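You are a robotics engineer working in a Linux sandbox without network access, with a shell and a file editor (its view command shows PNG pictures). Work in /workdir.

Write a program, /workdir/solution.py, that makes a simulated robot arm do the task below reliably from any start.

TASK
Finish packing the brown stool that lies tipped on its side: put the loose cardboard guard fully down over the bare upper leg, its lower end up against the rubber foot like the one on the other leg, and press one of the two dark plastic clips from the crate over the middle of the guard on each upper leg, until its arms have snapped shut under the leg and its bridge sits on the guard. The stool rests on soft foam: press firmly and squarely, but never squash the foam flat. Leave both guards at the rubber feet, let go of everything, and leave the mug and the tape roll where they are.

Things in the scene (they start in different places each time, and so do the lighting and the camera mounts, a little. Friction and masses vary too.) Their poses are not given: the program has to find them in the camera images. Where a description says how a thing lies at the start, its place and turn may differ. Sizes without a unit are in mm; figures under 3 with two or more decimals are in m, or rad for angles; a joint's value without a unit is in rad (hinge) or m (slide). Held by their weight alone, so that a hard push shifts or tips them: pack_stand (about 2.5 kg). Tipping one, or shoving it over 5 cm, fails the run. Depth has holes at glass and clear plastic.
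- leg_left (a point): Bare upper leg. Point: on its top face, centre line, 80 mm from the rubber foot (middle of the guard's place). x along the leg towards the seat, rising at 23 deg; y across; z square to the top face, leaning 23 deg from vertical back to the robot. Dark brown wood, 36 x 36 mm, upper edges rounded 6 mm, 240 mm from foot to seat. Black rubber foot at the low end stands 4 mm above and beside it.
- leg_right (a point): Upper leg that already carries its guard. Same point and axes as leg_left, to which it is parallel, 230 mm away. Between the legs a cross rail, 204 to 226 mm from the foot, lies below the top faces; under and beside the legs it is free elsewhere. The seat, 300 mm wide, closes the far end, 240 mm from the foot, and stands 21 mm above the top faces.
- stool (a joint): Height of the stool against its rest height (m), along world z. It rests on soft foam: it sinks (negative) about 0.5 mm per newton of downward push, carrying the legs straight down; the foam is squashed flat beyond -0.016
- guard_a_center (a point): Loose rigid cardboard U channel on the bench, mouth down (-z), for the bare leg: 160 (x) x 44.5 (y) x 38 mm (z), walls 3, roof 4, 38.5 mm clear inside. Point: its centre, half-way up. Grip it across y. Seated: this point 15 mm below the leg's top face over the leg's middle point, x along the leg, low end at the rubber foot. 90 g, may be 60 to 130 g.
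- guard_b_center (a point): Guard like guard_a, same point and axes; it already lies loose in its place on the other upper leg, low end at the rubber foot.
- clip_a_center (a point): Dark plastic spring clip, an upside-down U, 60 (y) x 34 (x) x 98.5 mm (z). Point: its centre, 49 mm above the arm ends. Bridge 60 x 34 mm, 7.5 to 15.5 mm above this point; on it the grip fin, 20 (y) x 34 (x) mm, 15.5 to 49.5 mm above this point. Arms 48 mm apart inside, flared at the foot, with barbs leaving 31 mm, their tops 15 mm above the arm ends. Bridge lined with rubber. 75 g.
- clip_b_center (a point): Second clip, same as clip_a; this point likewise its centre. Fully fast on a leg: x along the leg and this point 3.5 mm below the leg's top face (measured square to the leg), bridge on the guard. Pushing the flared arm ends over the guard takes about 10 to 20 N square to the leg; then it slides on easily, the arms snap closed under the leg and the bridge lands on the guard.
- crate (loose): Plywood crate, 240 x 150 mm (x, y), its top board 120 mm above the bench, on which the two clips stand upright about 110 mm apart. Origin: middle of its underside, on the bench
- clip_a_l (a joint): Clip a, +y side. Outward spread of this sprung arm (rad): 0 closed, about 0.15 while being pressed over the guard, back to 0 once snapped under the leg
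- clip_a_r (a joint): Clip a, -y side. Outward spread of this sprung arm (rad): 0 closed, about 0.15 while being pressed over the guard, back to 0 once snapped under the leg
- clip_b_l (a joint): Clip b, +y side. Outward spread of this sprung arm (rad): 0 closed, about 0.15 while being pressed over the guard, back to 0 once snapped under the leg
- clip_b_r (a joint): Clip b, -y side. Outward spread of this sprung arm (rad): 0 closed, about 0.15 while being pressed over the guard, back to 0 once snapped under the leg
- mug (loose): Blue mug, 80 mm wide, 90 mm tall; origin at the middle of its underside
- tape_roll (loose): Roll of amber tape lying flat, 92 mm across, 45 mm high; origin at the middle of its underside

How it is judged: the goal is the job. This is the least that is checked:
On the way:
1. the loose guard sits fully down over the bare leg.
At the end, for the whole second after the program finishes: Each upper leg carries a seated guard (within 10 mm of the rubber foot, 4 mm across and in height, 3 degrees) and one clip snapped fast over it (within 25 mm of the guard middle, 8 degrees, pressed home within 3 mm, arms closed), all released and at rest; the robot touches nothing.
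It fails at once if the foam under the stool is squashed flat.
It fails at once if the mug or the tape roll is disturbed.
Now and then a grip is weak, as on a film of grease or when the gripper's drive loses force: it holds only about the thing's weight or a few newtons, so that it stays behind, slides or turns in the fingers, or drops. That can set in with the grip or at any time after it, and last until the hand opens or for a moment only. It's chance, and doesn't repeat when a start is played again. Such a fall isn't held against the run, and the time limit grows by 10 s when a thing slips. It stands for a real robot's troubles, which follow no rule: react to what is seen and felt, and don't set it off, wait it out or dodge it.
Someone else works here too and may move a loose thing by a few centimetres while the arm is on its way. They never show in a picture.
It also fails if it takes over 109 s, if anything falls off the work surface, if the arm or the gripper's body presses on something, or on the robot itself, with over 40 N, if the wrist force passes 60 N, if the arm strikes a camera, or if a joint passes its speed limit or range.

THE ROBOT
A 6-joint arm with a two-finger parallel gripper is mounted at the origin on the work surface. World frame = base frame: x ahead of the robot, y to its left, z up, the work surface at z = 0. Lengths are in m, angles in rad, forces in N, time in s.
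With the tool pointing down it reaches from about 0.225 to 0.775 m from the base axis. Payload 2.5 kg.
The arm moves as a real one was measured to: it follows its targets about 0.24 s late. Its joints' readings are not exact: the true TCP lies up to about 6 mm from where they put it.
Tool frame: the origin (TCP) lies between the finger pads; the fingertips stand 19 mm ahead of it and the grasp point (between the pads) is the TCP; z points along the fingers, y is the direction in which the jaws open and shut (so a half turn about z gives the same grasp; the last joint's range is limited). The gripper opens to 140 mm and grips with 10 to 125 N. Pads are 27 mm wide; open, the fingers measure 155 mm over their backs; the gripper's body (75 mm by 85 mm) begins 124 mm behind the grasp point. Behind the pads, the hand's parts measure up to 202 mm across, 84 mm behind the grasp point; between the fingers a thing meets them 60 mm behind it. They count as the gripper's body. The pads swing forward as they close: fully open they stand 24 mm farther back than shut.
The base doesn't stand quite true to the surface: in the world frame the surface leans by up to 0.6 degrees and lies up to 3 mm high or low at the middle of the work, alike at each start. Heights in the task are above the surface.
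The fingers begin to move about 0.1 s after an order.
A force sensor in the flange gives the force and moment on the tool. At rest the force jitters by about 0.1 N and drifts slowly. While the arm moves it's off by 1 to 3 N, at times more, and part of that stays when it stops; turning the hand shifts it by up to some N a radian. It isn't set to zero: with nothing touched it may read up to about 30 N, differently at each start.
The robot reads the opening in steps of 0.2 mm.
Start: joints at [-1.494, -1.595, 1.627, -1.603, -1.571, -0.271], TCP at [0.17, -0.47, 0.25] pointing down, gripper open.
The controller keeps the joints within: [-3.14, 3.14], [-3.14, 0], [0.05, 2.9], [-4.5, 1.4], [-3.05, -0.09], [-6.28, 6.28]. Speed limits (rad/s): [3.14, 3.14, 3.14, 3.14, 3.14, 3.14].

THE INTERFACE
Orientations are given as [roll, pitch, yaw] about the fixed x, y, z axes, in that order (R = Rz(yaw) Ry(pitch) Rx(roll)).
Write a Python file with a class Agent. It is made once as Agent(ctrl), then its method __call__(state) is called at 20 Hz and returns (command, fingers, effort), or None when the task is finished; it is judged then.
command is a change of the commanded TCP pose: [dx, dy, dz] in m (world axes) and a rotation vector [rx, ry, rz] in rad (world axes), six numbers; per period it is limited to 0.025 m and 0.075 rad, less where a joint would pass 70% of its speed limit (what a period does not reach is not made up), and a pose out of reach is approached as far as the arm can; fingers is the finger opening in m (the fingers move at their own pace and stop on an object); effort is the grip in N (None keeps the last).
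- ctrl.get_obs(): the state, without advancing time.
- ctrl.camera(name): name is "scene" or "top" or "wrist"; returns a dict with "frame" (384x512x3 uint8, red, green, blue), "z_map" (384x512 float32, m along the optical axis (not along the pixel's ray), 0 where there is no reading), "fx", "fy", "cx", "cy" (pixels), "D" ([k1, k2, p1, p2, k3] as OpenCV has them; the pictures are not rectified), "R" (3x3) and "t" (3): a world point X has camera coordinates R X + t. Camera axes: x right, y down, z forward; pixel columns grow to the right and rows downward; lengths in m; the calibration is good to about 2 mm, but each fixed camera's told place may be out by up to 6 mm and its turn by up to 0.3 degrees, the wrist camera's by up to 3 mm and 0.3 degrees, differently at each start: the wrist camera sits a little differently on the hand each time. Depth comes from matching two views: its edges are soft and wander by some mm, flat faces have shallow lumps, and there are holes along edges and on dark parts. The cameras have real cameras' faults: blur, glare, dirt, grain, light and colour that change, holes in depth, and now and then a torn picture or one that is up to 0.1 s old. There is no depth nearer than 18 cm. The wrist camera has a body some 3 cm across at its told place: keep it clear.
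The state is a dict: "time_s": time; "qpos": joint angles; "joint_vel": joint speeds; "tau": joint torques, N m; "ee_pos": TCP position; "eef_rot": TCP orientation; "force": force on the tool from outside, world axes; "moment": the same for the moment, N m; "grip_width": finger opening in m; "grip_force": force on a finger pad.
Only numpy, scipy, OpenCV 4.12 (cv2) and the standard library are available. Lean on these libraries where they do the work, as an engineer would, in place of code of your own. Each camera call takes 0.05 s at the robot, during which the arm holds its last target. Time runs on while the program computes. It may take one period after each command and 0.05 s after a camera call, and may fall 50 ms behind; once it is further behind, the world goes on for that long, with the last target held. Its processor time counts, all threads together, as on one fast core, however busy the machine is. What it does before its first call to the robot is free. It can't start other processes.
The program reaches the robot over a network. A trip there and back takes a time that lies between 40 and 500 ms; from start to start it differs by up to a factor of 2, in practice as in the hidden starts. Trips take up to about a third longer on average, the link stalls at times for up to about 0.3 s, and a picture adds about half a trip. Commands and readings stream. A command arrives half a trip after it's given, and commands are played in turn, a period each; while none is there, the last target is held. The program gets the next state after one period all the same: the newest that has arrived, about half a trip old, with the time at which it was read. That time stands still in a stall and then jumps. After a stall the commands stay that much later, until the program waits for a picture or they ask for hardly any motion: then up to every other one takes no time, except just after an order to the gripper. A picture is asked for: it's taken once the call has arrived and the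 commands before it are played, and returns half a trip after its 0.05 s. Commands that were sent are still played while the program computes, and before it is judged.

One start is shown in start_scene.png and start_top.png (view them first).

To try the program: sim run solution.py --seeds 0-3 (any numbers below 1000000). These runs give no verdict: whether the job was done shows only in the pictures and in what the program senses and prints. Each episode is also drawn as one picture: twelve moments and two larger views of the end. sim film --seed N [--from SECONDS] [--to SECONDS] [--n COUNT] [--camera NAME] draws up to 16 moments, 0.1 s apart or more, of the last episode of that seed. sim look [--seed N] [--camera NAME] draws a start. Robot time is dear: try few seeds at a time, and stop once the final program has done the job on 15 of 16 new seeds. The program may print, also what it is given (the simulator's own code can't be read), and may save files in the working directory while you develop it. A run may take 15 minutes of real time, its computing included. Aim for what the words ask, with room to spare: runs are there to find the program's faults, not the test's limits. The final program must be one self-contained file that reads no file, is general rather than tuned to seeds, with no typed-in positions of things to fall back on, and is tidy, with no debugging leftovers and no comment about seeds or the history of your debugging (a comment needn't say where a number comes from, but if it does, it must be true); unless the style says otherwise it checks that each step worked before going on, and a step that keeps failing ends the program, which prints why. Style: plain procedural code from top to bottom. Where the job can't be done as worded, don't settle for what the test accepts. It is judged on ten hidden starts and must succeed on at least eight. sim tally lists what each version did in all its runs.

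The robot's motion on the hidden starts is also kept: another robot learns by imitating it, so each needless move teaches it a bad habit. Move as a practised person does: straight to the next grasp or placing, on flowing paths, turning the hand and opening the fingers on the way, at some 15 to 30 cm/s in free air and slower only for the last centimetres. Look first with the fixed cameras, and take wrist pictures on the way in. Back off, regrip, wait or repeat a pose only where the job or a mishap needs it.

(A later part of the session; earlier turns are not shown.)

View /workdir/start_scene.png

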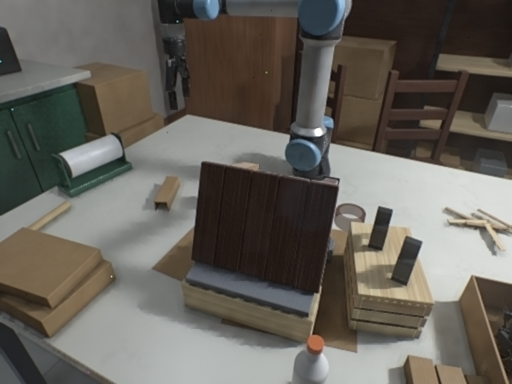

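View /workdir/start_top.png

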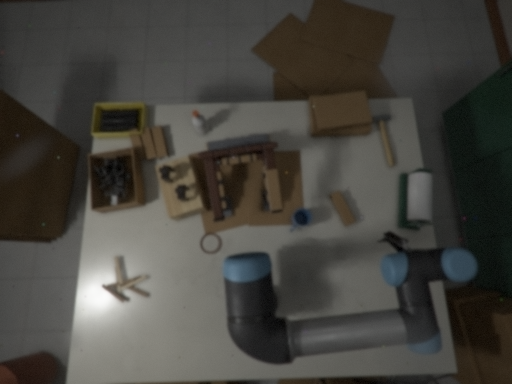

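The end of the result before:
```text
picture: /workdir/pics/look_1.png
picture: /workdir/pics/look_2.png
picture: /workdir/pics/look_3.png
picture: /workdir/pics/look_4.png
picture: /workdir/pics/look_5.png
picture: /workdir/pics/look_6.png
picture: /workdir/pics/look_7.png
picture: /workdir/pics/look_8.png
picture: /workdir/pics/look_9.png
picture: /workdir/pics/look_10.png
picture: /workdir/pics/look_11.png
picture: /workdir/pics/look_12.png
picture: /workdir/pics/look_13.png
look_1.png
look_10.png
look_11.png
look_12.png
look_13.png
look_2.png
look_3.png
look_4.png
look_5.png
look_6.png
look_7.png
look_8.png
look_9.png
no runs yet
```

```bash
cd /workdir; mkdir -p dev; python3 -c "
import cv2,numpy as np
I=[cv2.imread(f'pics/look_{i}.png') for i in range(1,14)]
print([i.shape for i in I])
T=I[0:12:2];S=I[1:12:2]
cv2.imwrite('dev/t.png',np.vstack([np.hstack(T[:3]),np.hstack(T[3:])]))
cv2.imwrite('dev/s.png',np.vstack([np.hstack(S[:3]),np.hstack(S[3:])]))
"
```

View /workdir/dev/t.png

View /workdir/dev/s.png

View /workdir/pics/look_13.png

```text
[(384, 512, 3), (384, 512, 3), (384, 512, 3), (384, 512, 3), (384, 512, 3), (384, 512, 3), (384, 512, 3), (384, 512, 3), (384, 512, 3), (384, 512, 3), (384, 512, 3), (384, 512, 3), (384, 512, 3)]
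```

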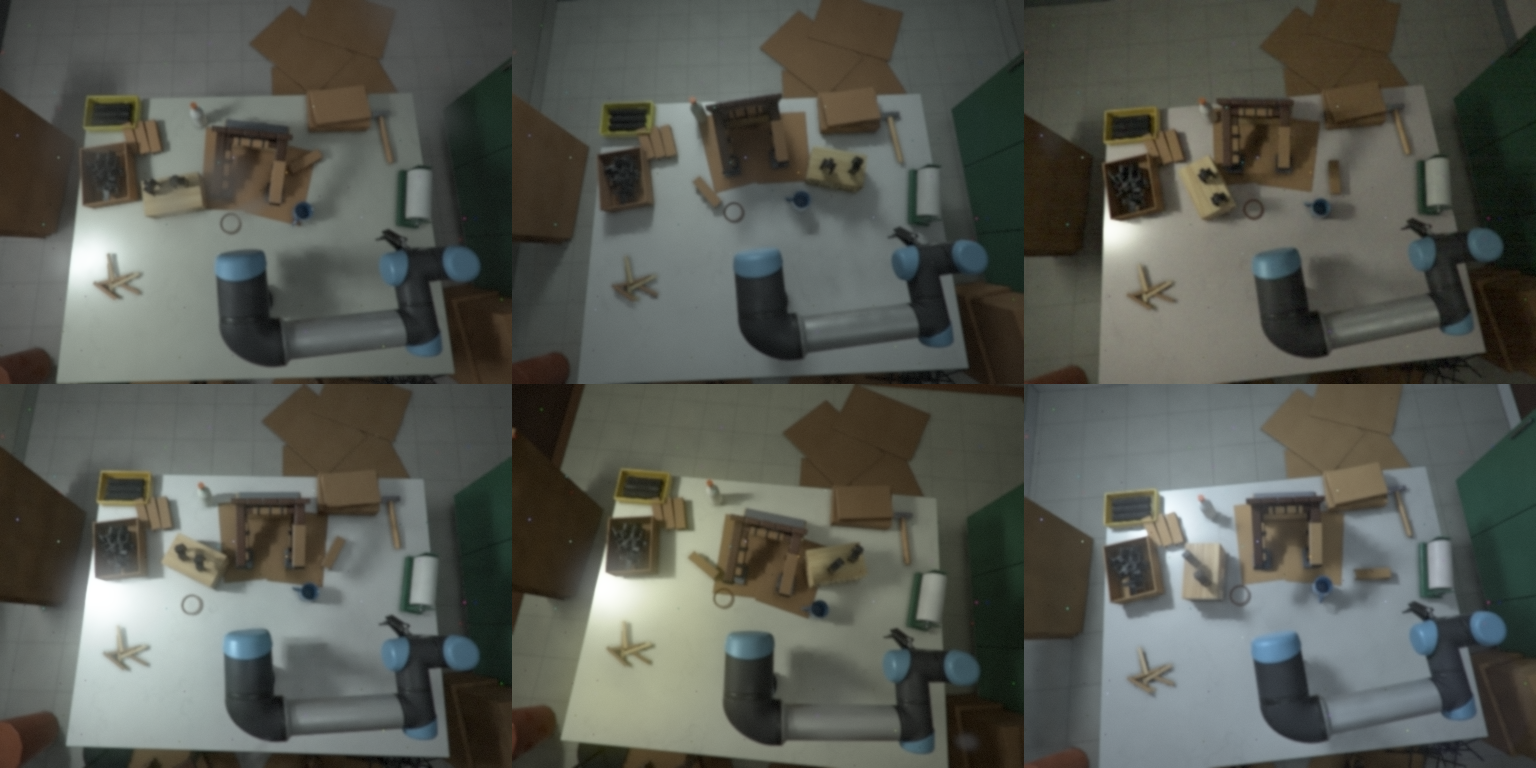

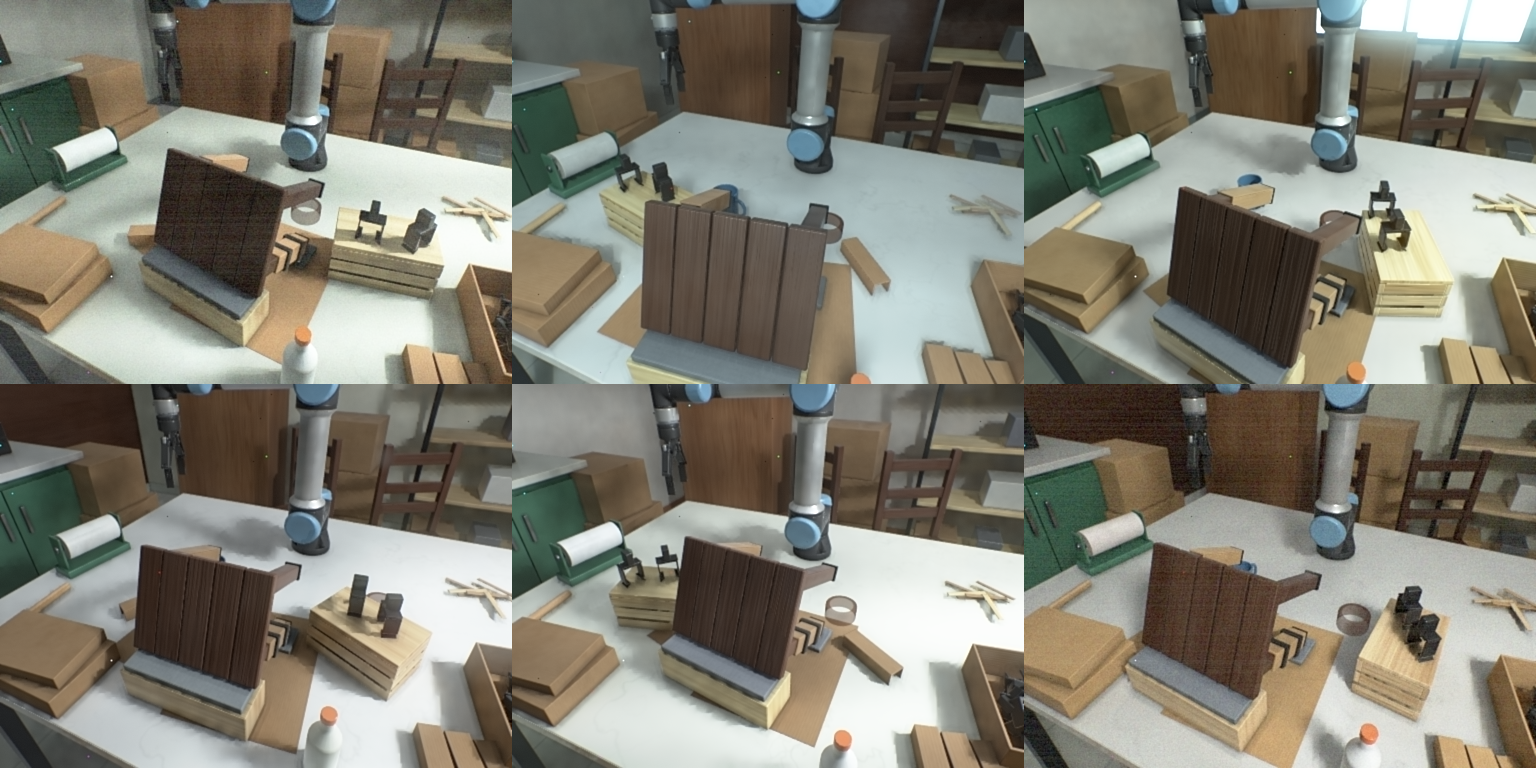

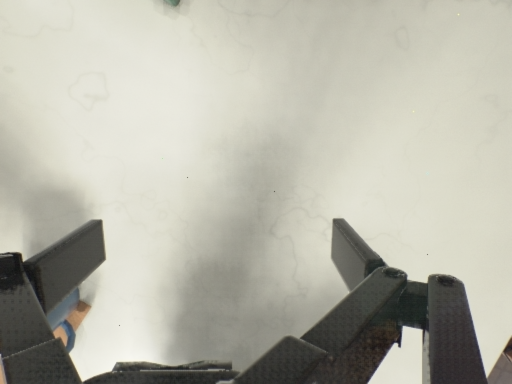

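```bash
cd /workdir; mkdir -p dev/d0; cat > dev/cap.py <<'E'
import pickle, time, os, numpy as np
class Agent:
    def __init__(s, ctrl): s.c=ctrl
    def __call__(s, st):
        d={'st':st}
        for n in ['top','scene','wrist','top','scene']:
            d.setdefault(n,[]).append(s.c.camera(n)); print(n,s.c.get_obs()['time_s'])
        k=len(os.listdir('/workdir/dev/d0'))
        pickle.dump(d,open('/workdir/dev/d0/%d_%d.pkl'%(time.time()*1000,os.getpid()),'wb'))
        print(st)
        return None
E
time sim run dev/cap.py --seeds 0-7; ls dev/d0
```

```text
seed 0: ran (3.07 s)
  peaks (forces smoothed over 0.04 s; joint_speed as a share of its limit): {'wrist_N': 0.03, 'joint_speed': 0.0}
  printed:
    top 0.2417
    scene 0.6167
    wrist 0.9417
    top 1.2917
    scene 1.6583
    {'time_s': 0.0, 'qpos': array([-1.4943  , -1.5945  ,  1.6272  , -1.6035  , -1.5708  , -0.271308]), 'joint_vel': array([ 7.31060178e-04, -4.77034957e-04, -1.41928775e-03, -3.64580449e-04,
           -9.64249487e-04, -8.90791333e-05]), 'tau': array([-1.98816972e-02, -2.29420024e+01, -2.36795642e+01, -2.61892251e+00,
           -1.54021320e-03,  1.50058847e-03]), 'ee_pos': array([ 0.17042071, -0.47006934,  0.25019886]), 'eef_rot': array([ 3.14158813e+00, -2.55445470e-06, -1.22299200e+00]), 'force': array([ 2.94527907,  4.81158119, -8.00522422]), 'moment': array([ 0.15754325, -0.02283602,  0.04480339]), 'grip_force': 0.0, 'grip_width': 0.140008}
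seed 1: ran (2.38 s)
  peaks (forces smoothed over 0.04 s; joint_speed as a share of its limit): {'wrist_N': 0.03, 'joint_speed': 0.0}
  printed:
    top 0.1583
    scene 0.3583
    wrist 0.5833
    top 0.8083
    scene 1.0083
    {'time_s': 0.0, 'qpos': array([-1.4943  , -1.5945  ,  1.6272  , -1.6035  , -1.5708  , -0.271296]), 'joint_vel': array([-0.00014156,  0.0001381 , -0.00123317,  0.00010808,  0.00146397,
            0.00101196]), 'tau': array([-1.90482672e-02, -2.29470422e+01, -2.36776620e+01, -2.61835176e+00,
            2.70676075e-03,  3.54226411e-03]), 'ee_pos': array([ 0.17042071, -0.47006934,  0.25019886]), 'eef_rot': array([ 3.14158813e+00, -2.55450898e-06, -1.22300400e+00]), 'force': array([ 0.48189892, -5.19252096, -2.08059232]), 'moment': array([0.01260195, 0.00252769, 0.0062391 ]), 'grip_force': 0.0, 'grip_width': 0.140008}
seed 2: ran (2.89 s)
  peaks (forces smoothed over 0.04 s; joint_speed as a share of its limit): {'wrist_N': 0.03, 'joint_speed': 0.0}
  printed:
    top 0.2667
    scene 0.5667
    wrist 0.8667
    top 1.2083
    scene 1.5083
    {'time_s': 0.0, 'qpos': array([-1.4943  , -1.5945  ,  1.6272  , -1.6035  , -1.5708  , -0.271296]), 'joint_vel': array([-0.00029892, -0.00064975,  0.00064683,  0.00061589,  0.00085253,
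           -0.00101694]), 'tau': array([-1.98678905e-02, -2.29504300e+01, -2.36797144e+01, -2.61899913e+00,
           -1.19147967e-03, -2.80517560e-03]), 'ee_pos': array([ 0.17042071, -0.47006934,  0.25019886]), 'eef_rot': array([ 3.14158813e+00, -2.55450898e-06, -1.22300400e+00]), 'force': array([-0.22780346, -1.48084486, -7.0310069 ]), 'moment': array([ 0.03721309, -0.10601457,  0.02186607]), 'grip_force': 0.0, 'grip_width': 0.140008}
seed 3: ran (2.4 s)
  peaks (forces smoothed over 0.04 s; joint_speed as a share of its limit): {'wrist_N': 0.03, 'joint_speed': 0.0}
  printed:
    top 0.1667
    scene 0.3917
    wrist 0.6083
    top 0.8167
    scene 1.0417
    {'time_s': 0.0, 'qpos': array([-1.4943  , -1.5945  ,  1.6272  , -1.6035  , -1.5708  , -0.271296]), 'joint_vel': array([-5.06726755e-04,  5.46138514e-04, -1.75185597e-05,  8.67075954e-04,
           -1.61360031e-04, -7.20609041e-04]), 'tau': array([-2.30845913e-02, -2.29561217e+01, -2.36805802e+01, -2.61468734e+00,
            6.22124852e-04, -5.87876833e-04]), 'ee_pos': array([ 0.17042071, -0.47006934,  0.25019886]), 'eef_rot': array([ 3.14158813e+00, -2.55450898e-06, -1.22300400e+00]), 'force': array([2.4551828 , 0.3952194 , 1.02051642]), 'moment': array([-0.00737094, -0.03194876,  0.02347328]), 'grip_force': 0.0, 'grip_width': 0.140008}
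seed 4: ran (2.67 s)
  peaks (forces smoothed over 0.04 s; joint_speed as a share of its limit): {'wrist_N': 0.03, 'joint_speed': 0.0}
  printed:
    top 0.2083
    scene 0.45
    wrist 0.75
    top 1.0083
    scene 1.275
    {'time_s': 0.0, 'qpos': array([-1.4943  , -1.5945  ,  1.6272  , -1.6035  , -1.5708  , -0.271296]), 'joint_vel': array([-3.78641284e-05,  2.14465792e-04, -5.14537470e-04, -4.02660284e-04,
           -4.94493752e-04,  2.11085974e-04]), 'tau': array([-2.05381453e-02, -2.29534119e+01, -2.36805975e+01, -2.61747503e+00,
           -4.62857677e-03, -2.13985926e-03]), 'ee_pos': array([ 0.17042071, -0.47006934,  0.25019886]), 'eef_rot': array([ 3.14158813e+00, -2.55450898e-06, -1.22300400e+00]), 'force': array([-6.56980152, -0.91798997, -1.775447  ]), 'moment': array([-0.03942837,  0.18175165,  0.06046302]), 'grip_force': 0.0, 'grip_width': 0.140008}
seed 5: ran (3.33 s)
  peaks (forces smoothed over 0.04 s; joint_speed as a share of its limit): {'wrist_N': 0.03, 'joint_speed': 0.0}
  printed:
    top 0.4583
    scene 0.8167
    wrist 1.2
    top 1.5333
    scene 1.9083
    {'time_s': 0.0, 'qpos': array([-1.4943  , -1.5945  ,  1.6272  , -1.6035  , -1.5708  , -0.271308]), 'joint_vel': array([ 0.00044294,  0.00124741, -0.00077081, -0.00096567,  0.00047683,
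           -0.00010892]), 'tau': array([-2.01579891e-02, -2.29604559e+01, -2.36844469e+01, -2.61570363e+00,
           -5.66009447e-03,  1.75256045e-03]), 'ee_pos': array([ 0.17042071, -0.47006934,  0.25019886]), 'eef_rot': array([ 3.14158813e+00, -2.55445470e-06, -1.22299200e+00]), 'force': array([ 0.74776907, -5.53084144, -1.20918734]), 'moment': array([-0.38441157, -0.01880737, -0.15843225]), 'grip_force': 0.0, 'grip_width': 0.140008}
seed 6: ran (2.61 s)
  peaks (forces smoothed over 0.04 s; joint_speed as a share of its limit): {'wrist_N': 0.03, 'joint_speed': 0.0}
  printed:
    top 0.175
    scene 0.4
    wrist 0.6333
    top 0.8417
    scene 1.2417
    {'time_s': 0.0, 'qpos': array([-1.4943  , -1.5945  ,  1.6272  , -1.6035  , -1.5708  , -0.271296]), 'joint_vel': array([-5.82114759e-04,  1.00360468e-03, -6.26518619e-05, -5.02295242e-04,
           -3.16339290e-04,  3.05226818e-04]), 'tau': array([-2.17332395e-02, -2.29538176e+01, -2.36799687e+01, -2.61387339e+00,
            2.48668486e-03,  1.68183511e-03]), 'ee_pos': array([ 0.17042071, -0.47006934,  0.25019886]), 'eef_rot': array([ 3.14158813e+00, -2.55450898e-06, -1.22300400e+00]), 'force': array([-2.16098194,  6.67254444,  0.67256407]), 'moment': array([ 0.20562651,  0.08217218, -0.19571649]), 'grip_force': 0.0, 'grip_width': 0.140008}
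seed 7: ran (3.04 s)
  peaks (forces smoothed over 0.04 s; joint_speed as a share of its limit): {'wrist_N': 0.03, 'joint_speed': 0.0}
  printed:
    top 0.2333
    scene 0.6
    wrist 0.8833
    top 1.225
    scene 1.65
    {'time_s': 0.0, 'qpos': array([-1.4943  , -1.5945  ,  1.6272  , -1.6035  , -1.5708  , -0.271308]), 'joint_vel': array([-4.03142067e-04, -3.66781355e-05, -8.89410921e-05,  2.74242100e-04,
            1.13425687e-03, -8.18490884e-04]), 'tau': array([-2.06379404e-02, -2.29494844e+01, -2.36830838e+01, -2.61020814e+00,
           -4.13635700e-03, -5.38153947e-03]), 'ee_pos': array([ 0.17042071, -0.47006934,  0.25019886]), 'eef_rot': array([ 3.14158813e+00, -2.55445470e-06, -1.22299200e+00]), 'force': array([ 1.45548085, -4.6356968 ,  0.41230222]), 'moment': array([-0.10428104, -0.03994313, -0.04874934]), 'grip_force': 0.0, 'grip_width': 0.140008}
8 run
1799187836024_1644.pkl
1799187836090_1643.pkl
1799187836579_1642.pkl
1799187836642_1641.pkl
1799187840688_2779.pkl
1799187840968_2782.pkl
1799187841860_2785.pkl
1799187842357_2788.pkl

real	0m10.859s
user	0m0.022s
sys	0m0.004s
```

```bash
cd /workdir; cat > dev/u.py <<'E'
import pickle,glob,cv2,numpy as np
from scipy.spatial.transform import Rotation as Rot
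np.set_printoptions(precision=4,suppress=True,linewidth=160)
def cloud(c):
    K=np.array([[c['fx'],0,c['cx']],[0,c['fy'],c['cy']],[0,0,1]])
    u,v=np.meshgrid(np.arange(512.),np.arange(384.))
    n=cv2.undistortPoints(np.stack([u,v],-1).reshape(-1,1,2),K,np.array(c['D'])).reshape(384,512,2)
    z=c['z_map'];P=np.dstack([n*z[...,None],z])
    return (P-np.array(c['t']))@np.array(c['R']),z>0
def ortho(c,x0=.2,x1=.95,y0=-.5,y1=.5,res=.002,zmax=.4,sp=1):
    P,ok=cloud(c);p=P[ok];col=c['frame'][ok][:,::-1]
    m=(p[:,0]>x0)&(p[:,0]<x1)&(p[:,1]>y0)&(p[:,1]<y1)&(p[:,2]<.5);p=p[m];col=col[m]
    o=np.argsort(p[:,2]);p=p[o];col=col[o]
    H=int((x1-x0)/res)+1;W=int((y1-y0)/res)+1
    A=np.zeros((H,W,3),np.uint8);B=A.copy()
    cm=cv2.applyColorMap(np.clip(p[:,2]/zmax*255,0,255).astype(np.uint8)[:,None],cv2.COLORMAP_TURBO)[:,0]
    for q,a,b in zip(p,col,cm):
        i=int((x1-q[0])/res);j=int((y1-q[1])/res)
        A[i:i+sp+1,j:j+sp+1]=a;B[i:i+sp+1,j:j+sp+1]=b
    return A,B
E
cat > dev/a.py <<'E'
from u import *
F=sorted(glob.glob('d0/*'));rows=[]
for f in F:
    d=pickle.load(open(f,'rb'));print(f,d['st']['force'])
    for n in ['top','scene','wrist']:
        c=d[n][0];R=np.array(c['R']);C=-R.T@c['t']
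        if f in F[:2]:print(n,c['fx'],c['fy'],c['cx'],c['cy'],c['D'],C,R[2])
    Rt=Rot.from_euler('xyz',d['st']['eef_rot']).as_matrix()
    if f in F[:3]:print(Rt.T@(C-d['st']['ee_pos']),'\n',Rt.T@R.T)
    rows.append(np.hstack([*ortho(d['top'][0]),*ortho(d['scene'][0])]))
cv2.imwrite('a.png',np.vstack(rows[:4]));cv2.imwrite('b.png',np.vstack(rows[4:]))
E
cd dev; python3 a.py
```

View /workdir/dev/a.png

View /workdir/dev/b.png

```text
d0/1799187836024_1644.pkl [2.4552 0.3952 1.0205]
top 281.38666666666666 281.38666666666666 259.21200000000005 188.06533333333334 [0. 0. 0. 0. 0.] [ 0.2165 -0.0101  1.2894] [ 0.1899  0.0064 -0.9818]
scene 340.576 340.576 255.5 191.5 [-0.05  0.06  0.    0.    0.  ] [1.1512 0.2963 0.6545] [-0.749  -0.3481 -0.5637]
wrist 337.7066666666667 337.7066666666667 253.15333333333334 191.60666666666665 [0.043 0.    0.    0.    0.   ] [ 0.1728 -0.5455  0.4546] [-0.0746  0.2044 -0.976 ]
[ 0.0717  0.0234 -0.2044] 
 [[-0.0001 -0.976  -0.2176]
 [ 1.     -0.0003  0.0005]
 [-0.0005 -0.2176  0.976 ]]
d0/1799187836090_1643.pkl [ 0.4819 -5.1925 -2.0806]
top 281.38666666666666 281.38666666666666 259.21200000000005 188.06533333333334 [0. 0. 0. 0. 0.] [ 0.192  -0.0103  1.2831] [ 0.2241 -0.0031 -0.9746]
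scene 340.576 340.576 255.5 191.5 [-0.05  0.06  0.    0.    0.  ] [1.1356 0.2841 0.629 ] [-0.7691 -0.3211 -0.5526]
wrist 337.7066666666667 337.7066666666667 253.15333333333334 191.60666666666665 [0.043 0.    0.    0.    0.   ] [ 0.1728 -0.5455  0.4546] [-0.0746  0.2044 -0.976 ]
[ 0.0717  0.0234 -0.2044] 
 [[-0.0001 -0.976  -0.2176]
 [ 1.     -0.0003  0.0005]
 [-0.0005 -0.2176  0.976 ]]
d0/1799187836579_1642.pkl [-0.2278 -1.4808 -7.031 ]
[ 0.0717  0.0234 -0.2044] 
 [[-0.0001 -0.976  -0.2176]
 [ 1.     -0.0003  0.0005]
 [-0.0005 -0.2176  0.976 ]]
d0/1799187836642_1641.pkl [ 2.9453  4.8116 -8.0052]
d0/1799187840688_2779.pkl [-6.5698 -0.918  -1.7754]
d0/1799187840968_2782.pkl [ 0.7478 -5.5308 -1.2092]
d0/1799187841860_2785.pkl [-2.161   6.6725  0.6726]
d0/1799187842357_2788.pkl [ 1.4555 -4.6357  0.4123]
```

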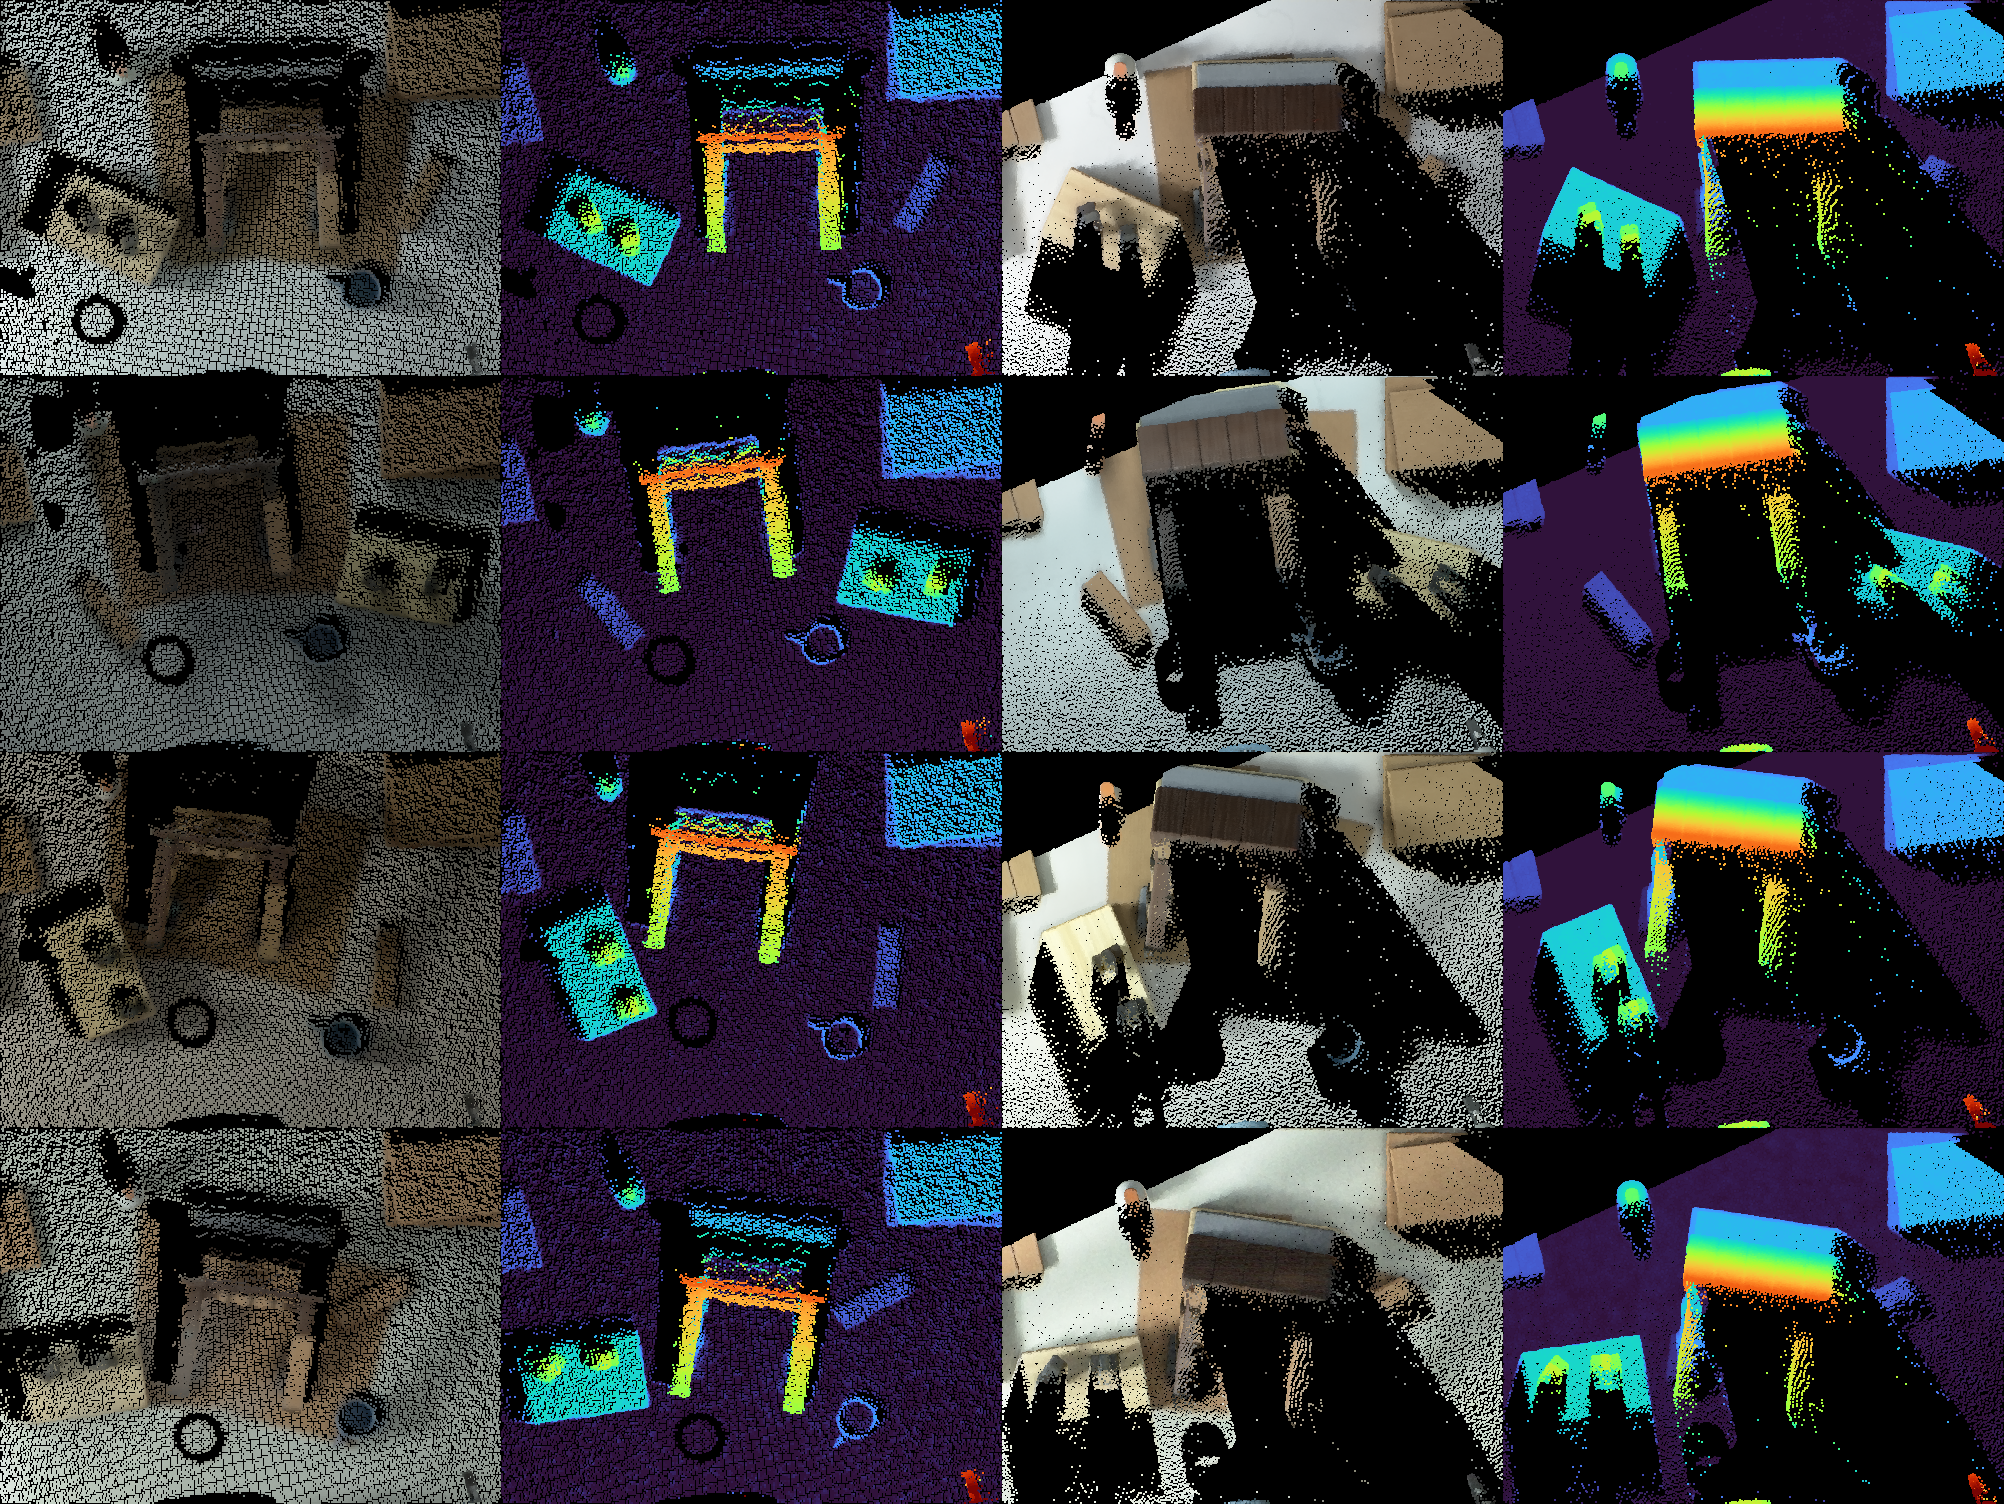

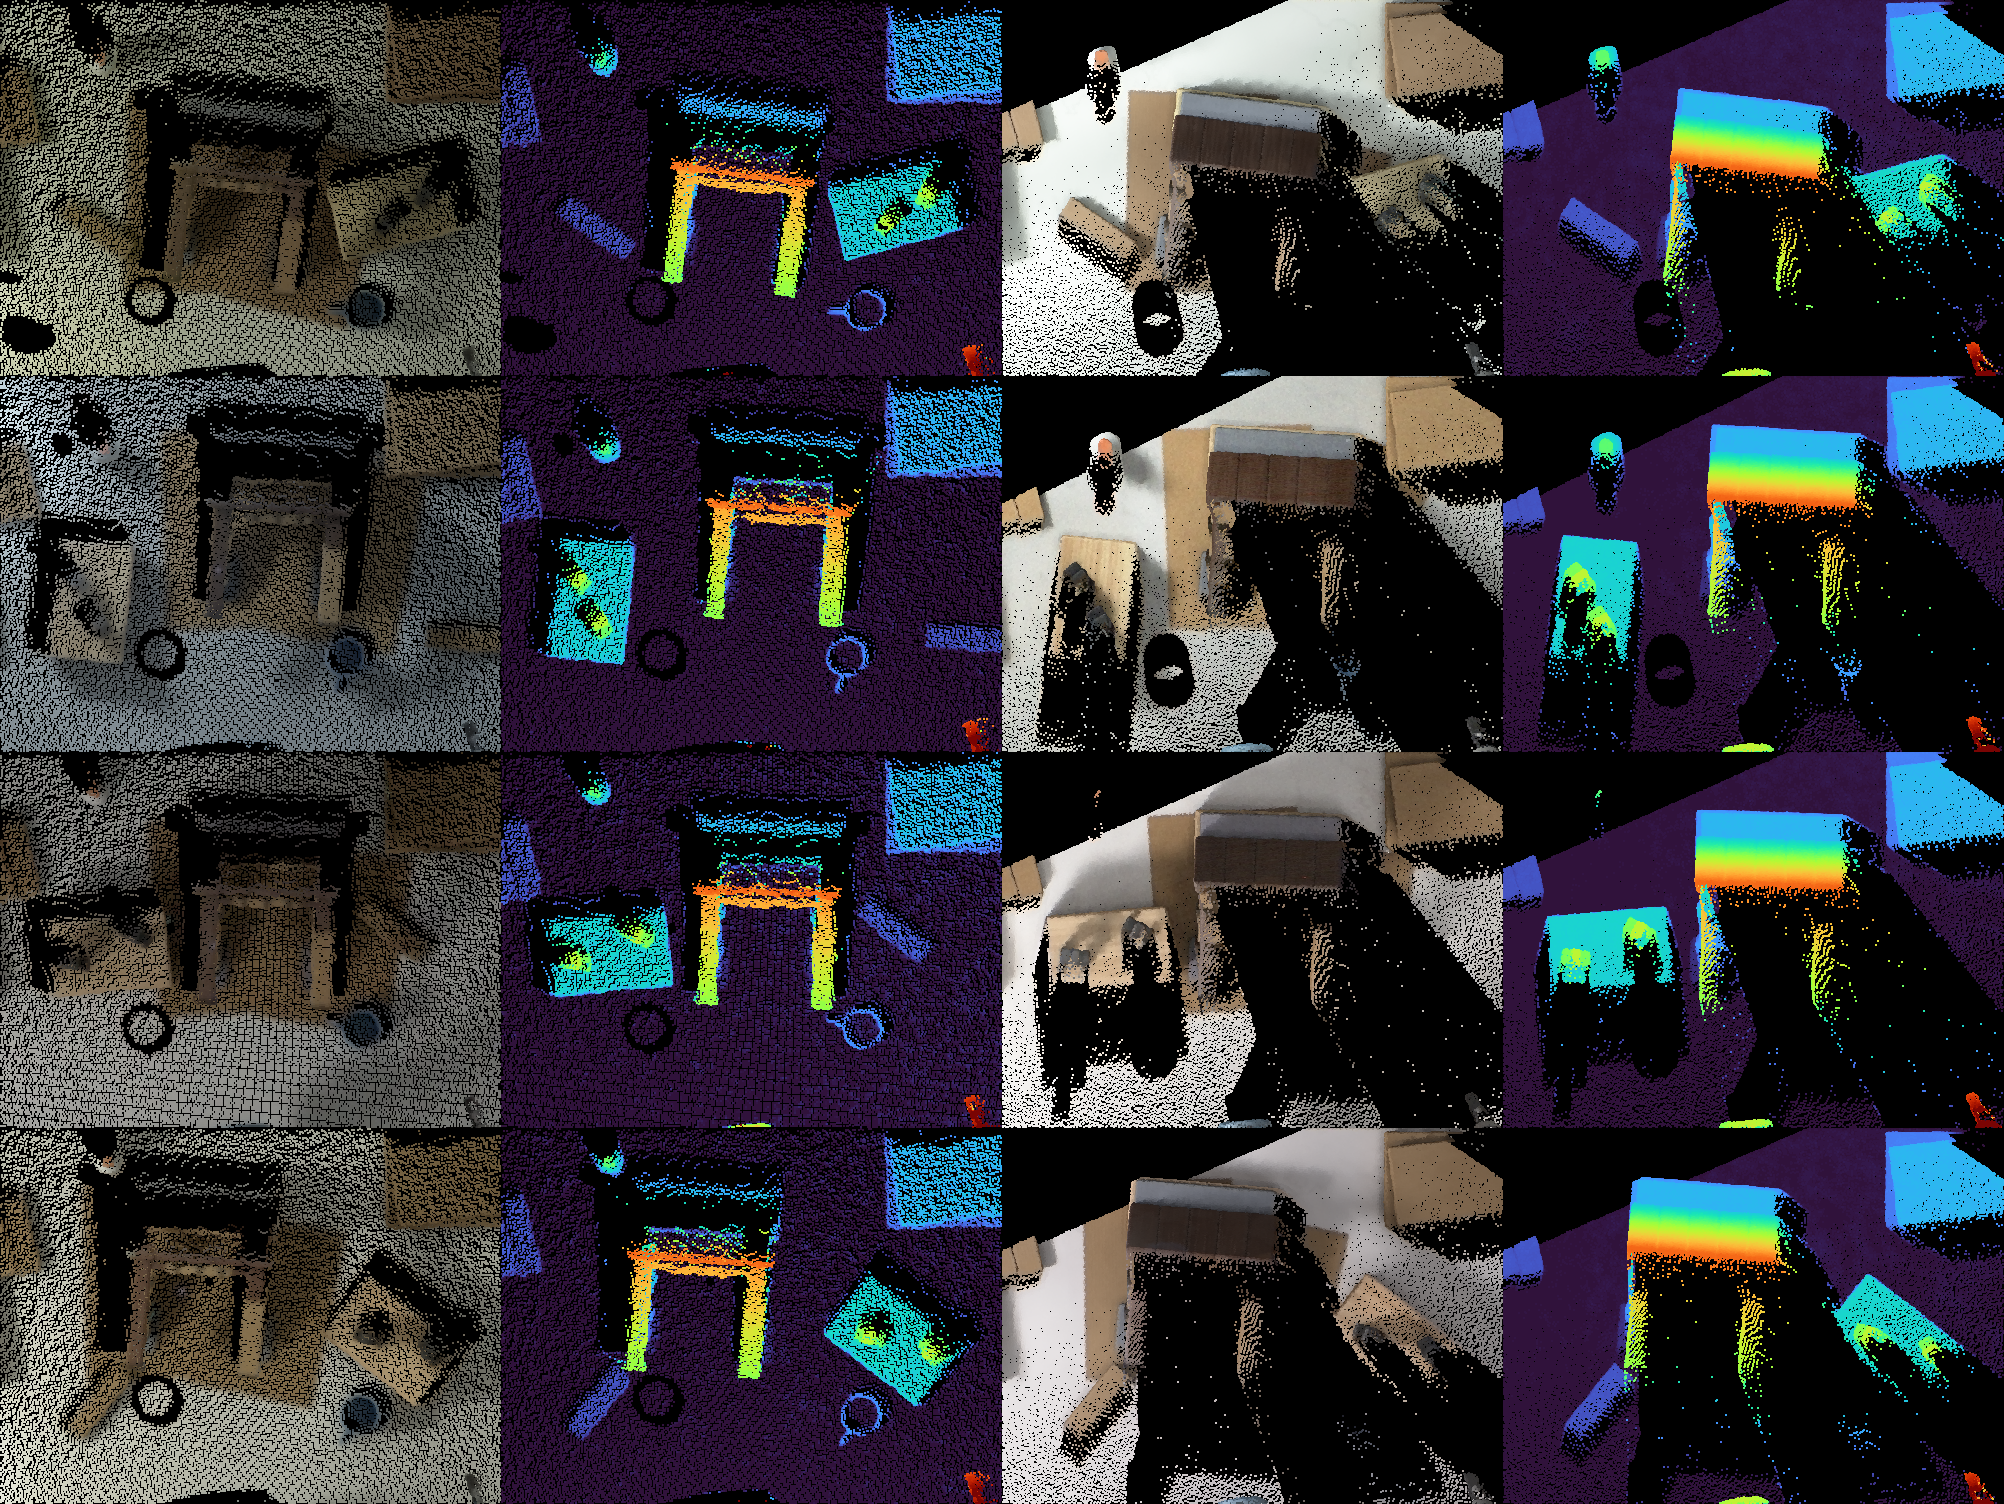

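```bash
cd /workdir/dev; cat > coarse.py <<'E'
import cv2,numpy as np
from scipy import ndimage as ni
from scipy.spatial.transform import Rotation as Rot
def cloud(c):
    K=np.array([[c['fx'],0,c['cx']],[0,c['fy'],c['cy']],[0,0,1]])
    u,v=np.meshgrid(np.arange(512.),np.arange(384.))
    n=cv2.undistortPoints(np.stack([u,v],-1).reshape(-1,1,2),K,np.array(c['D'])).reshape(384,512,2)
    z=c['z_map'];P=np.dstack([n*z[...,None],z])
    return (P-np.array(c['t']))@np.array(c['R']),z>0
def coarse(c):
    P,ok=cloud(c);x,y,z=P.transpose(2,0,1)
    ok=ok&(x>.3)&(x<.75)&(abs(y)<.55)
    p=P[ok&(z>.235)&(z<.295)&(abs(y)<.3)]
    A=np.c_[p[:,:2],np.ones(len(p))];w=np.ones(len(p),bool)
    for th in(.02,.01,.006,.005):
        k=np.linalg.lstsq(A[w],p[w,2],rcond=None)[0];w=abs(A@k-p[:,2])<th
    yaw=np.arctan2(k[1],k[0]);R=Rot.from_euler('ZY',[yaw,-np.radians(23)]).as_matrix()
    q=p[w]@R;zt=np.median(q[:,2]);yc=np.mean(np.percentile(q[:,1],[10,90]))
    q=P[ok]@R;q=q[(abs(q[:,2]-zt)<.01)&(abs(abs(q[:,1]-yc)-.115)<.02)&(P[ok][:,2]>.19)]
    o=R@[np.percentile(q[:,0],1),yc,zt-.002]
    l,n=ni.label(ok&(z>.022)&(z<.05));best=None
    for i in range(1,n+1):
        p=P[l==i]
        if len(p)<150:continue
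        e,v=np.linalg.eigh(np.cov(p[:,:2].T));s=np.sqrt(12*e);sc=abs(s-[.0445,.16]).sum()
        if best is None or sc<best[0]:best=(sc,p.mean(0),np.arctan2(v[1,1],v[0,1]))
    q=(P-o)@R
    l,n=ni.label(ok&(z>.165)&(z<.23)&(abs(q[...,1])>.17));cn=np.bincount(l.ravel())[1:]
    cl=[P[l==i+1].mean(0) for i in np.argsort(-cn)[:2]]
    return o,R,yaw,np.degrees(np.arctan(np.hypot(*k[:2]))),best,cl
E
cat > a.py <<'E'
from u import *
from coarse import coarse
for f in sorted(glob.glob('d0/*')):
    d=pickle.load(open(f,'rb'))
    for c in d['top']:
        r=coarse(c);print(r[0],*r[2:])
        P,ok=cloud(c);m=ok&(abs(P[...,2])<.015)&(P[...,0]>.2)&(P[...,0]<.8)&(abs(P[...,1])<.6);p=P[m];A=np.c_[p[:,:2]-[.5,0],np.ones(len(p))];k=np.linalg.lstsq(A,p[:,2])[0];print('   plane',k,np.std(A@k-p[:,2]))
E
python3 a.py
mkdir -p d1; (cat coarse.py; cat <<'E'
import pickle,time
def down(yaw): return Rot.from_euler('xyz',[np.pi,0,yaw])
class Agent:
    def __init__(s,c): s.c=c;s.g=None;s.log=[];s.pics=[];s.w=.14
    def __call__(s,st):
        s.st=st
        if s.g is None: s.p=st['ee_pos'].copy();s.R=Rot.from_euler('xyz',st['eef_rot']);s.g=s.run()
        s.log.append((st,s.p.copy(),s.R.as_matrix(),s.w))
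        r=next(s.g,None)
        if r is None: pickle.dump((s.log,s.pics),open('/workdir/dev/d1/%.3f.pkl'%abs(s.log[0][0]['force'][1]),'wb'));return None
        return r,s.w,40
    def wait(s,n):
        for i in range(n): yield np.zeros(6)
    def move(s,p,R):
        p0=s.p.copy();rv=(R*s.R.inv()).as_rotvec();d=p-p0
        n=int(max(np.linalg.norm(d)/.22,np.linalg.norm(rv)/.8,.5)*20)
        u=np.diff(.5-.5*np.cos(np.linspace(0,np.pi,n+1)))
        for a in u:
            s.p=s.p+a*d;s.R=Rot.from_rotvec(a*rv)*s.R;yield np.r_[a*d,a*rv]
    def snap(s,name):
        yield from s.wait(8)
        s.pics.append((name,s.c.camera('wrist'),s.c.get_obs()))
    def run(s):
        c=s.c.camera('top');s.pics.append(('top',c,s.st));s.pics.append(('w0',s.c.camera('wrist'),s.st))
        o,R,yaw,_,g,cl=coarse(c);Z=np.array([0,0,1.])
        s.w=.075
        yield from s.move(s.p+.17*Z,s.R)
        yield from s.move(np.r_[cl[0][:2],.42],down(0))
        yield from s.move(np.r_[cl[0][:2],.30],down(0));yield from s.snap('clip')
        yield from s.move(np.r_[cl[1][:2],.265],down(.5));yield from s.snap('clip')
        yield from s.move(np.r_[cl[1][:2],.42],down(0))
        gy=(g[2]+np.pi/2)%np.pi-np.pi/2
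        yield from s.move(np.r_[g[1][:2],.42],down(gy))
        yield from s.move(np.r_[g[1][:2],.14],down(gy));yield from s.snap('guard')
        yield from s.move(np.r_[g[1][:2],.03],down(gy));yield from s.snap('guard0')
        s.w=0;yield from s.wait(16);yield from s.snap('held')
        yield from s.move(np.r_[g[1][:2],.42],down(gy))
        Rt=Rot.from_matrix(R)*down(0)
        yield from s.move(o+R@[.09,0,.16],Rt);yield from s.snap('mid')
        yield from s.move(o+R@[.09,.115,.07],Rt);yield from s.snap('left')
        yield from s.move(o+R@[.09,.18,.09],Rt);yield from s.snap('left2')
        Rt=Rot.from_matrix(R)*down(-3.14)
        yield from s.move(o+R@[.09,.115,.09],Rt);yield from s.snap('left3')
E
) > cap2.py; cd ..; sim run dev/cap2.py --seeds 2-3
```

```text
[ 0.4546 -0.04    0.1919] -0.015504222983438207 19.168660211089996 (np.float64(0.003721461148225448), array([ 0.5592, -0.3396,  0.0374]), np.float64(2.643884332815569)) [array([0.4668, 0.2403, 0.1918]), array([0.5094, 0.3172, 0.1931])]
   plane [ 0.0058 -0.0064  0.    ] 0.0052648042727500895
[ 0.4518 -0.0384  0.1899] -0.02145865272586974 18.843377345782386 (np.float64(0.0018874427340671643), array([ 0.5603, -0.339 ,  0.0367]), np.float64(2.632162669606552)) [array([0.4674, 0.2401, 0.1916]), array([0.5087, 0.3176, 0.1914])]
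   plane [ 0.0064 -0.0065 -0.0001] 0.005278065252823586
[0.5392 0.0516 0.1881] 0.12420488486182898 18.3485081073533 (np.float64(0.00894047354392688), array([0.4763, 0.2796, 0.0329]), np.float64(-2.4372379543659486)) [array([ 0.5342, -0.3653,  0.1921]), array([ 0.5358, -0.2504,  0.1889])]
   plane [ 0.0048  0.0012 -0.0036] 0.005277600071857508
[0.5406 0.0487 0.1862] 0.13865975723540533 18.669852693675672 (np.float64(0.006587696425730399), array([0.4772, 0.2799, 0.0332]), np.float64(-2.452142497118528)) [array([ 0.5371, -0.2518,  0.1883]), array([ 0.5349, -0.3658,  0.1923])]
   plane [ 0.0051  0.0009 -0.0035] 0.0052737476322432635
[0.5466 0.0885 0.1892] -0.18159678896155299 18.95047877063096 (np.float64(0.002622867932522026), array([ 0.5176, -0.2708,  0.0355]), np.float64(3.06982329019779)) [array([0.5443, 0.2864, 0.1916])]
   plane [ 0.0093 -0.0026 -0.0015] 0.005249168509256271
[0.5476 0.0824 0.1915] -0.15098663147219094 19.167793247874656 (np.float64(0.0034531239491444113), array([ 0.5166, -0.2702,  0.0346]), np.float64(3.058476564417723)) [array([0.5436, 0.285 , 0.1906])]
   plane [ 0.0085 -0.0023 -0.0016] 0.005266263199028912
[0.4019 0.0327 0.191 ] -0.17668631990115718 19.086285837779723 (np.float64(0.00969922293373559), array([ 0.6032, -0.2422,  0.0377]), np.float64(2.071086050932126)) [array([0.4693, 0.3992, 0.1916]), array([0.4847, 0.2915, 0.1959])]
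   plane [ 0.0055 -0.0017  0.0019] 0.005080038000056056
[0.4044 0.0298 0.1925] -0.16325941441708797 20.235752542789875 (np.float64(0.004526685788459162), array([ 0.6042, -0.2437,  0.038 ]), np.float64(2.0665189042802323)) [array([0.4699, 0.3986, 0.1926]), array([0.4844, 0.2914, 0.193 ])]
   plane [ 0.0047 -0.0017  0.002 ] 0.005022963218194691
[0.3831 0.0488 0.1864] -0.1568357585198052 19.291998273684335 (np.float64(0.002786552583575498), array([0.4916, 0.3071, 0.031 ]), np.float64(0.958662642418985)) [array([ 0.5581, -0.3481,  0.1909]), array([ 0.5104, -0.2748,  0.1992])]
   plane [ 0.0051 -0.0027 -0.0042] 0.005298608238886194
[0.3804 0.0458 0.1858] -0.13889814489169883 18.459633471646004 (np.float64(0.0036290642922700705), array([0.4926, 0.3076, 0.0316]), np.float64(0.959107982569483)) [array([ 0.5578, -0.3493,  0.1894]), array([ 0.503 , -0.2705,  0.1947])]
   plane [ 0.0043 -0.0031 -0.0041] 0.0053542906596994394
[ 0.4661 -0.0367  0.1878] -0.10154372894518433 19.35931688167176 (np.float64(0.004393257659679989), array([ 0.4255, -0.4297,  0.0328]), np.float64(1.505870748279778)) [array([0.4532, 0.3004, 0.1896]), array([0.5402, 0.3419, 0.1905])]
   plane [ 0.007  -0.0024 -0.0039] 0.005306093926818125
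[ 0.4687 -0.0364  0.188 ] -0.11670169493218516 18.416415763538893 (np.float64(0.004122125733347012), array([ 0.4258, -0.4293,  0.0326]), np.float64(1.506202211218779)) [array([0.4547, 0.301 , 0.1896]), array([0.5394, 0.3407, 0.1885])]
   plane [ 0.0073 -0.0023 -0.0038] 0.00529662756637562
[ 0.4457 -0.0223  0.1907] -0.0640654736768971 19.90856449362107 (np.float64(0.004826700645370129), array([ 0.592 , -0.2861,  0.0366]), np.float64(0.9036008025525422)) [array([0.53  , 0.3468, 0.1912]), array([0.5815, 0.2232, 0.1925])]
   plane [ 0.0073 -0.007   0.0002] 0.005152141287044003
[ 0.4462 -0.0195  0.1913] -0.07255761139873586 19.25933970784748 (np.float64(0.01290183462978707), array([ 0.5921, -0.2867,  0.0371]), np.float64(0.9041206243421439)) [array([0.5296, 0.3464, 0.1896]), array([0.5814, 0.2234, 0.1934])]
   plane [ 0.0069 -0.0074  0.0003] 0.005123468205945951
[0.4641 0.1199 0.1886] -0.09883641215454393 18.618013270286827 (np.float64(0.01022887726380698), array([0.4019, 0.3038, 0.0328]), np.float64(2.468929862398895)) [array([ 0.5027, -0.3574,  0.1938]), array([ 0.5329, -0.2347,  0.1925])]
   plane [ 0.0094 -0.0039 -0.0018] 0.005195416804419919
[0.4651 0.1218 0.1891] -0.12007107109257269 19.35925086736774 (np.float64(0.011660930465008955), array([0.4027, 0.3041, 0.0321]), np.float64(2.4865810532170527)) [array([ 0.5335, -0.2349,  0.1926]), array([ 0.5018, -0.3587,  0.1924])]
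   plane [ 0.009  -0.004  -0.0017] 0.0051881296818709335
seed 2: stopped at 6.42 s: the program stopped with an error, or used up its computing time (6.42 s)
  peaks (forces smoothed over 0.04 s; joint_speed as a share of its limit): {'wrist_N': 1.54, 'joint_speed': 0.35}
  printed:
    Traceback (most recent call last):
      File "/workdir/dev/cap2.py", line 39, in __call__
        r=next(s.g,None)
      File "/workdir/dev/cap2.py", line 60, in run
        yield from s.move(np.r_[cl[1][:2],.265],down(.5));yield from s.snap('clip')
                                ~~^^^
    IndexError: list index out of range
seed 3: stopped at 13.26 s: the force at the wrist passed 60 N (13.26 s)
  peaks (forces smoothed over 0.04 s; joint_speed as a share of its limit): {'wrist_N': 63.14, 'joint_speed': 0.35}; upsets: ['guard_a was moved 25 mm at 11.5 s']
seed 2 drawn, picture: /workdir/pics/film_10_2.png
seed 3 drawn, picture: /workdir/pics/film_10_3.png
2 run
```

View /workdir/pics/film_10_3.png

```bash
cd /workdir; ls dev dev/d1; sim tally
```

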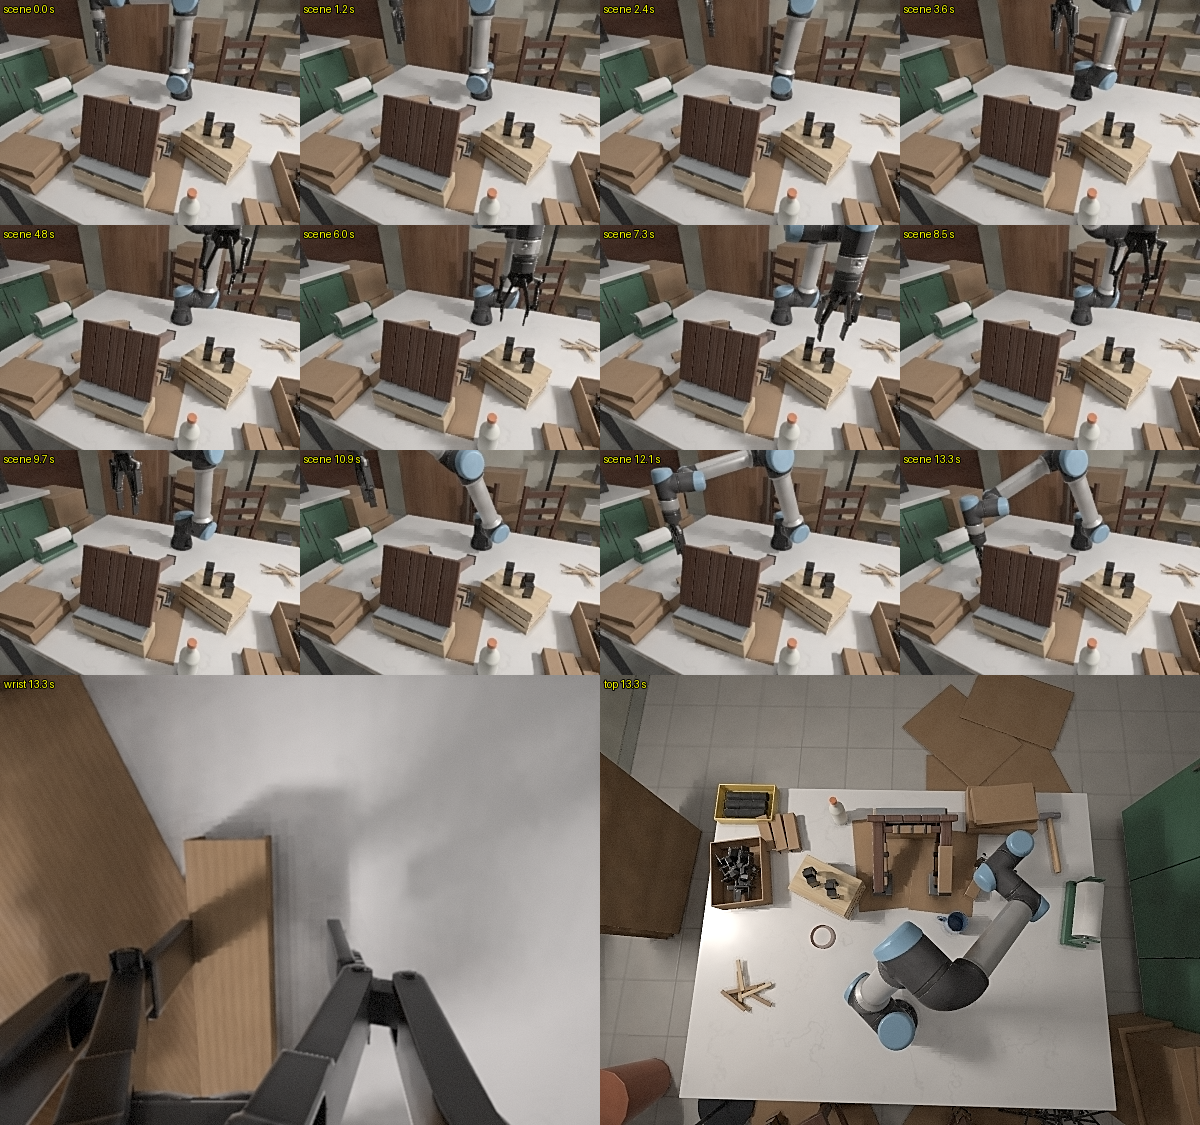

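```text
dev:
a.png
a.py
b.png
cap.py
cap2.py
coarse.py
d0
d1
s.png
t.png
u.py

dev/d1:
version 1, dev/cap.py: 8 runs, on seeds 0-7; peak wrist force 0 N, highest fall 0 mm
version 2, dev/cap2.py: 2 runs, on seeds 2-3; peak wrist force 63 N, highest fall 0 mm
The program as it stands hasn't run.
```

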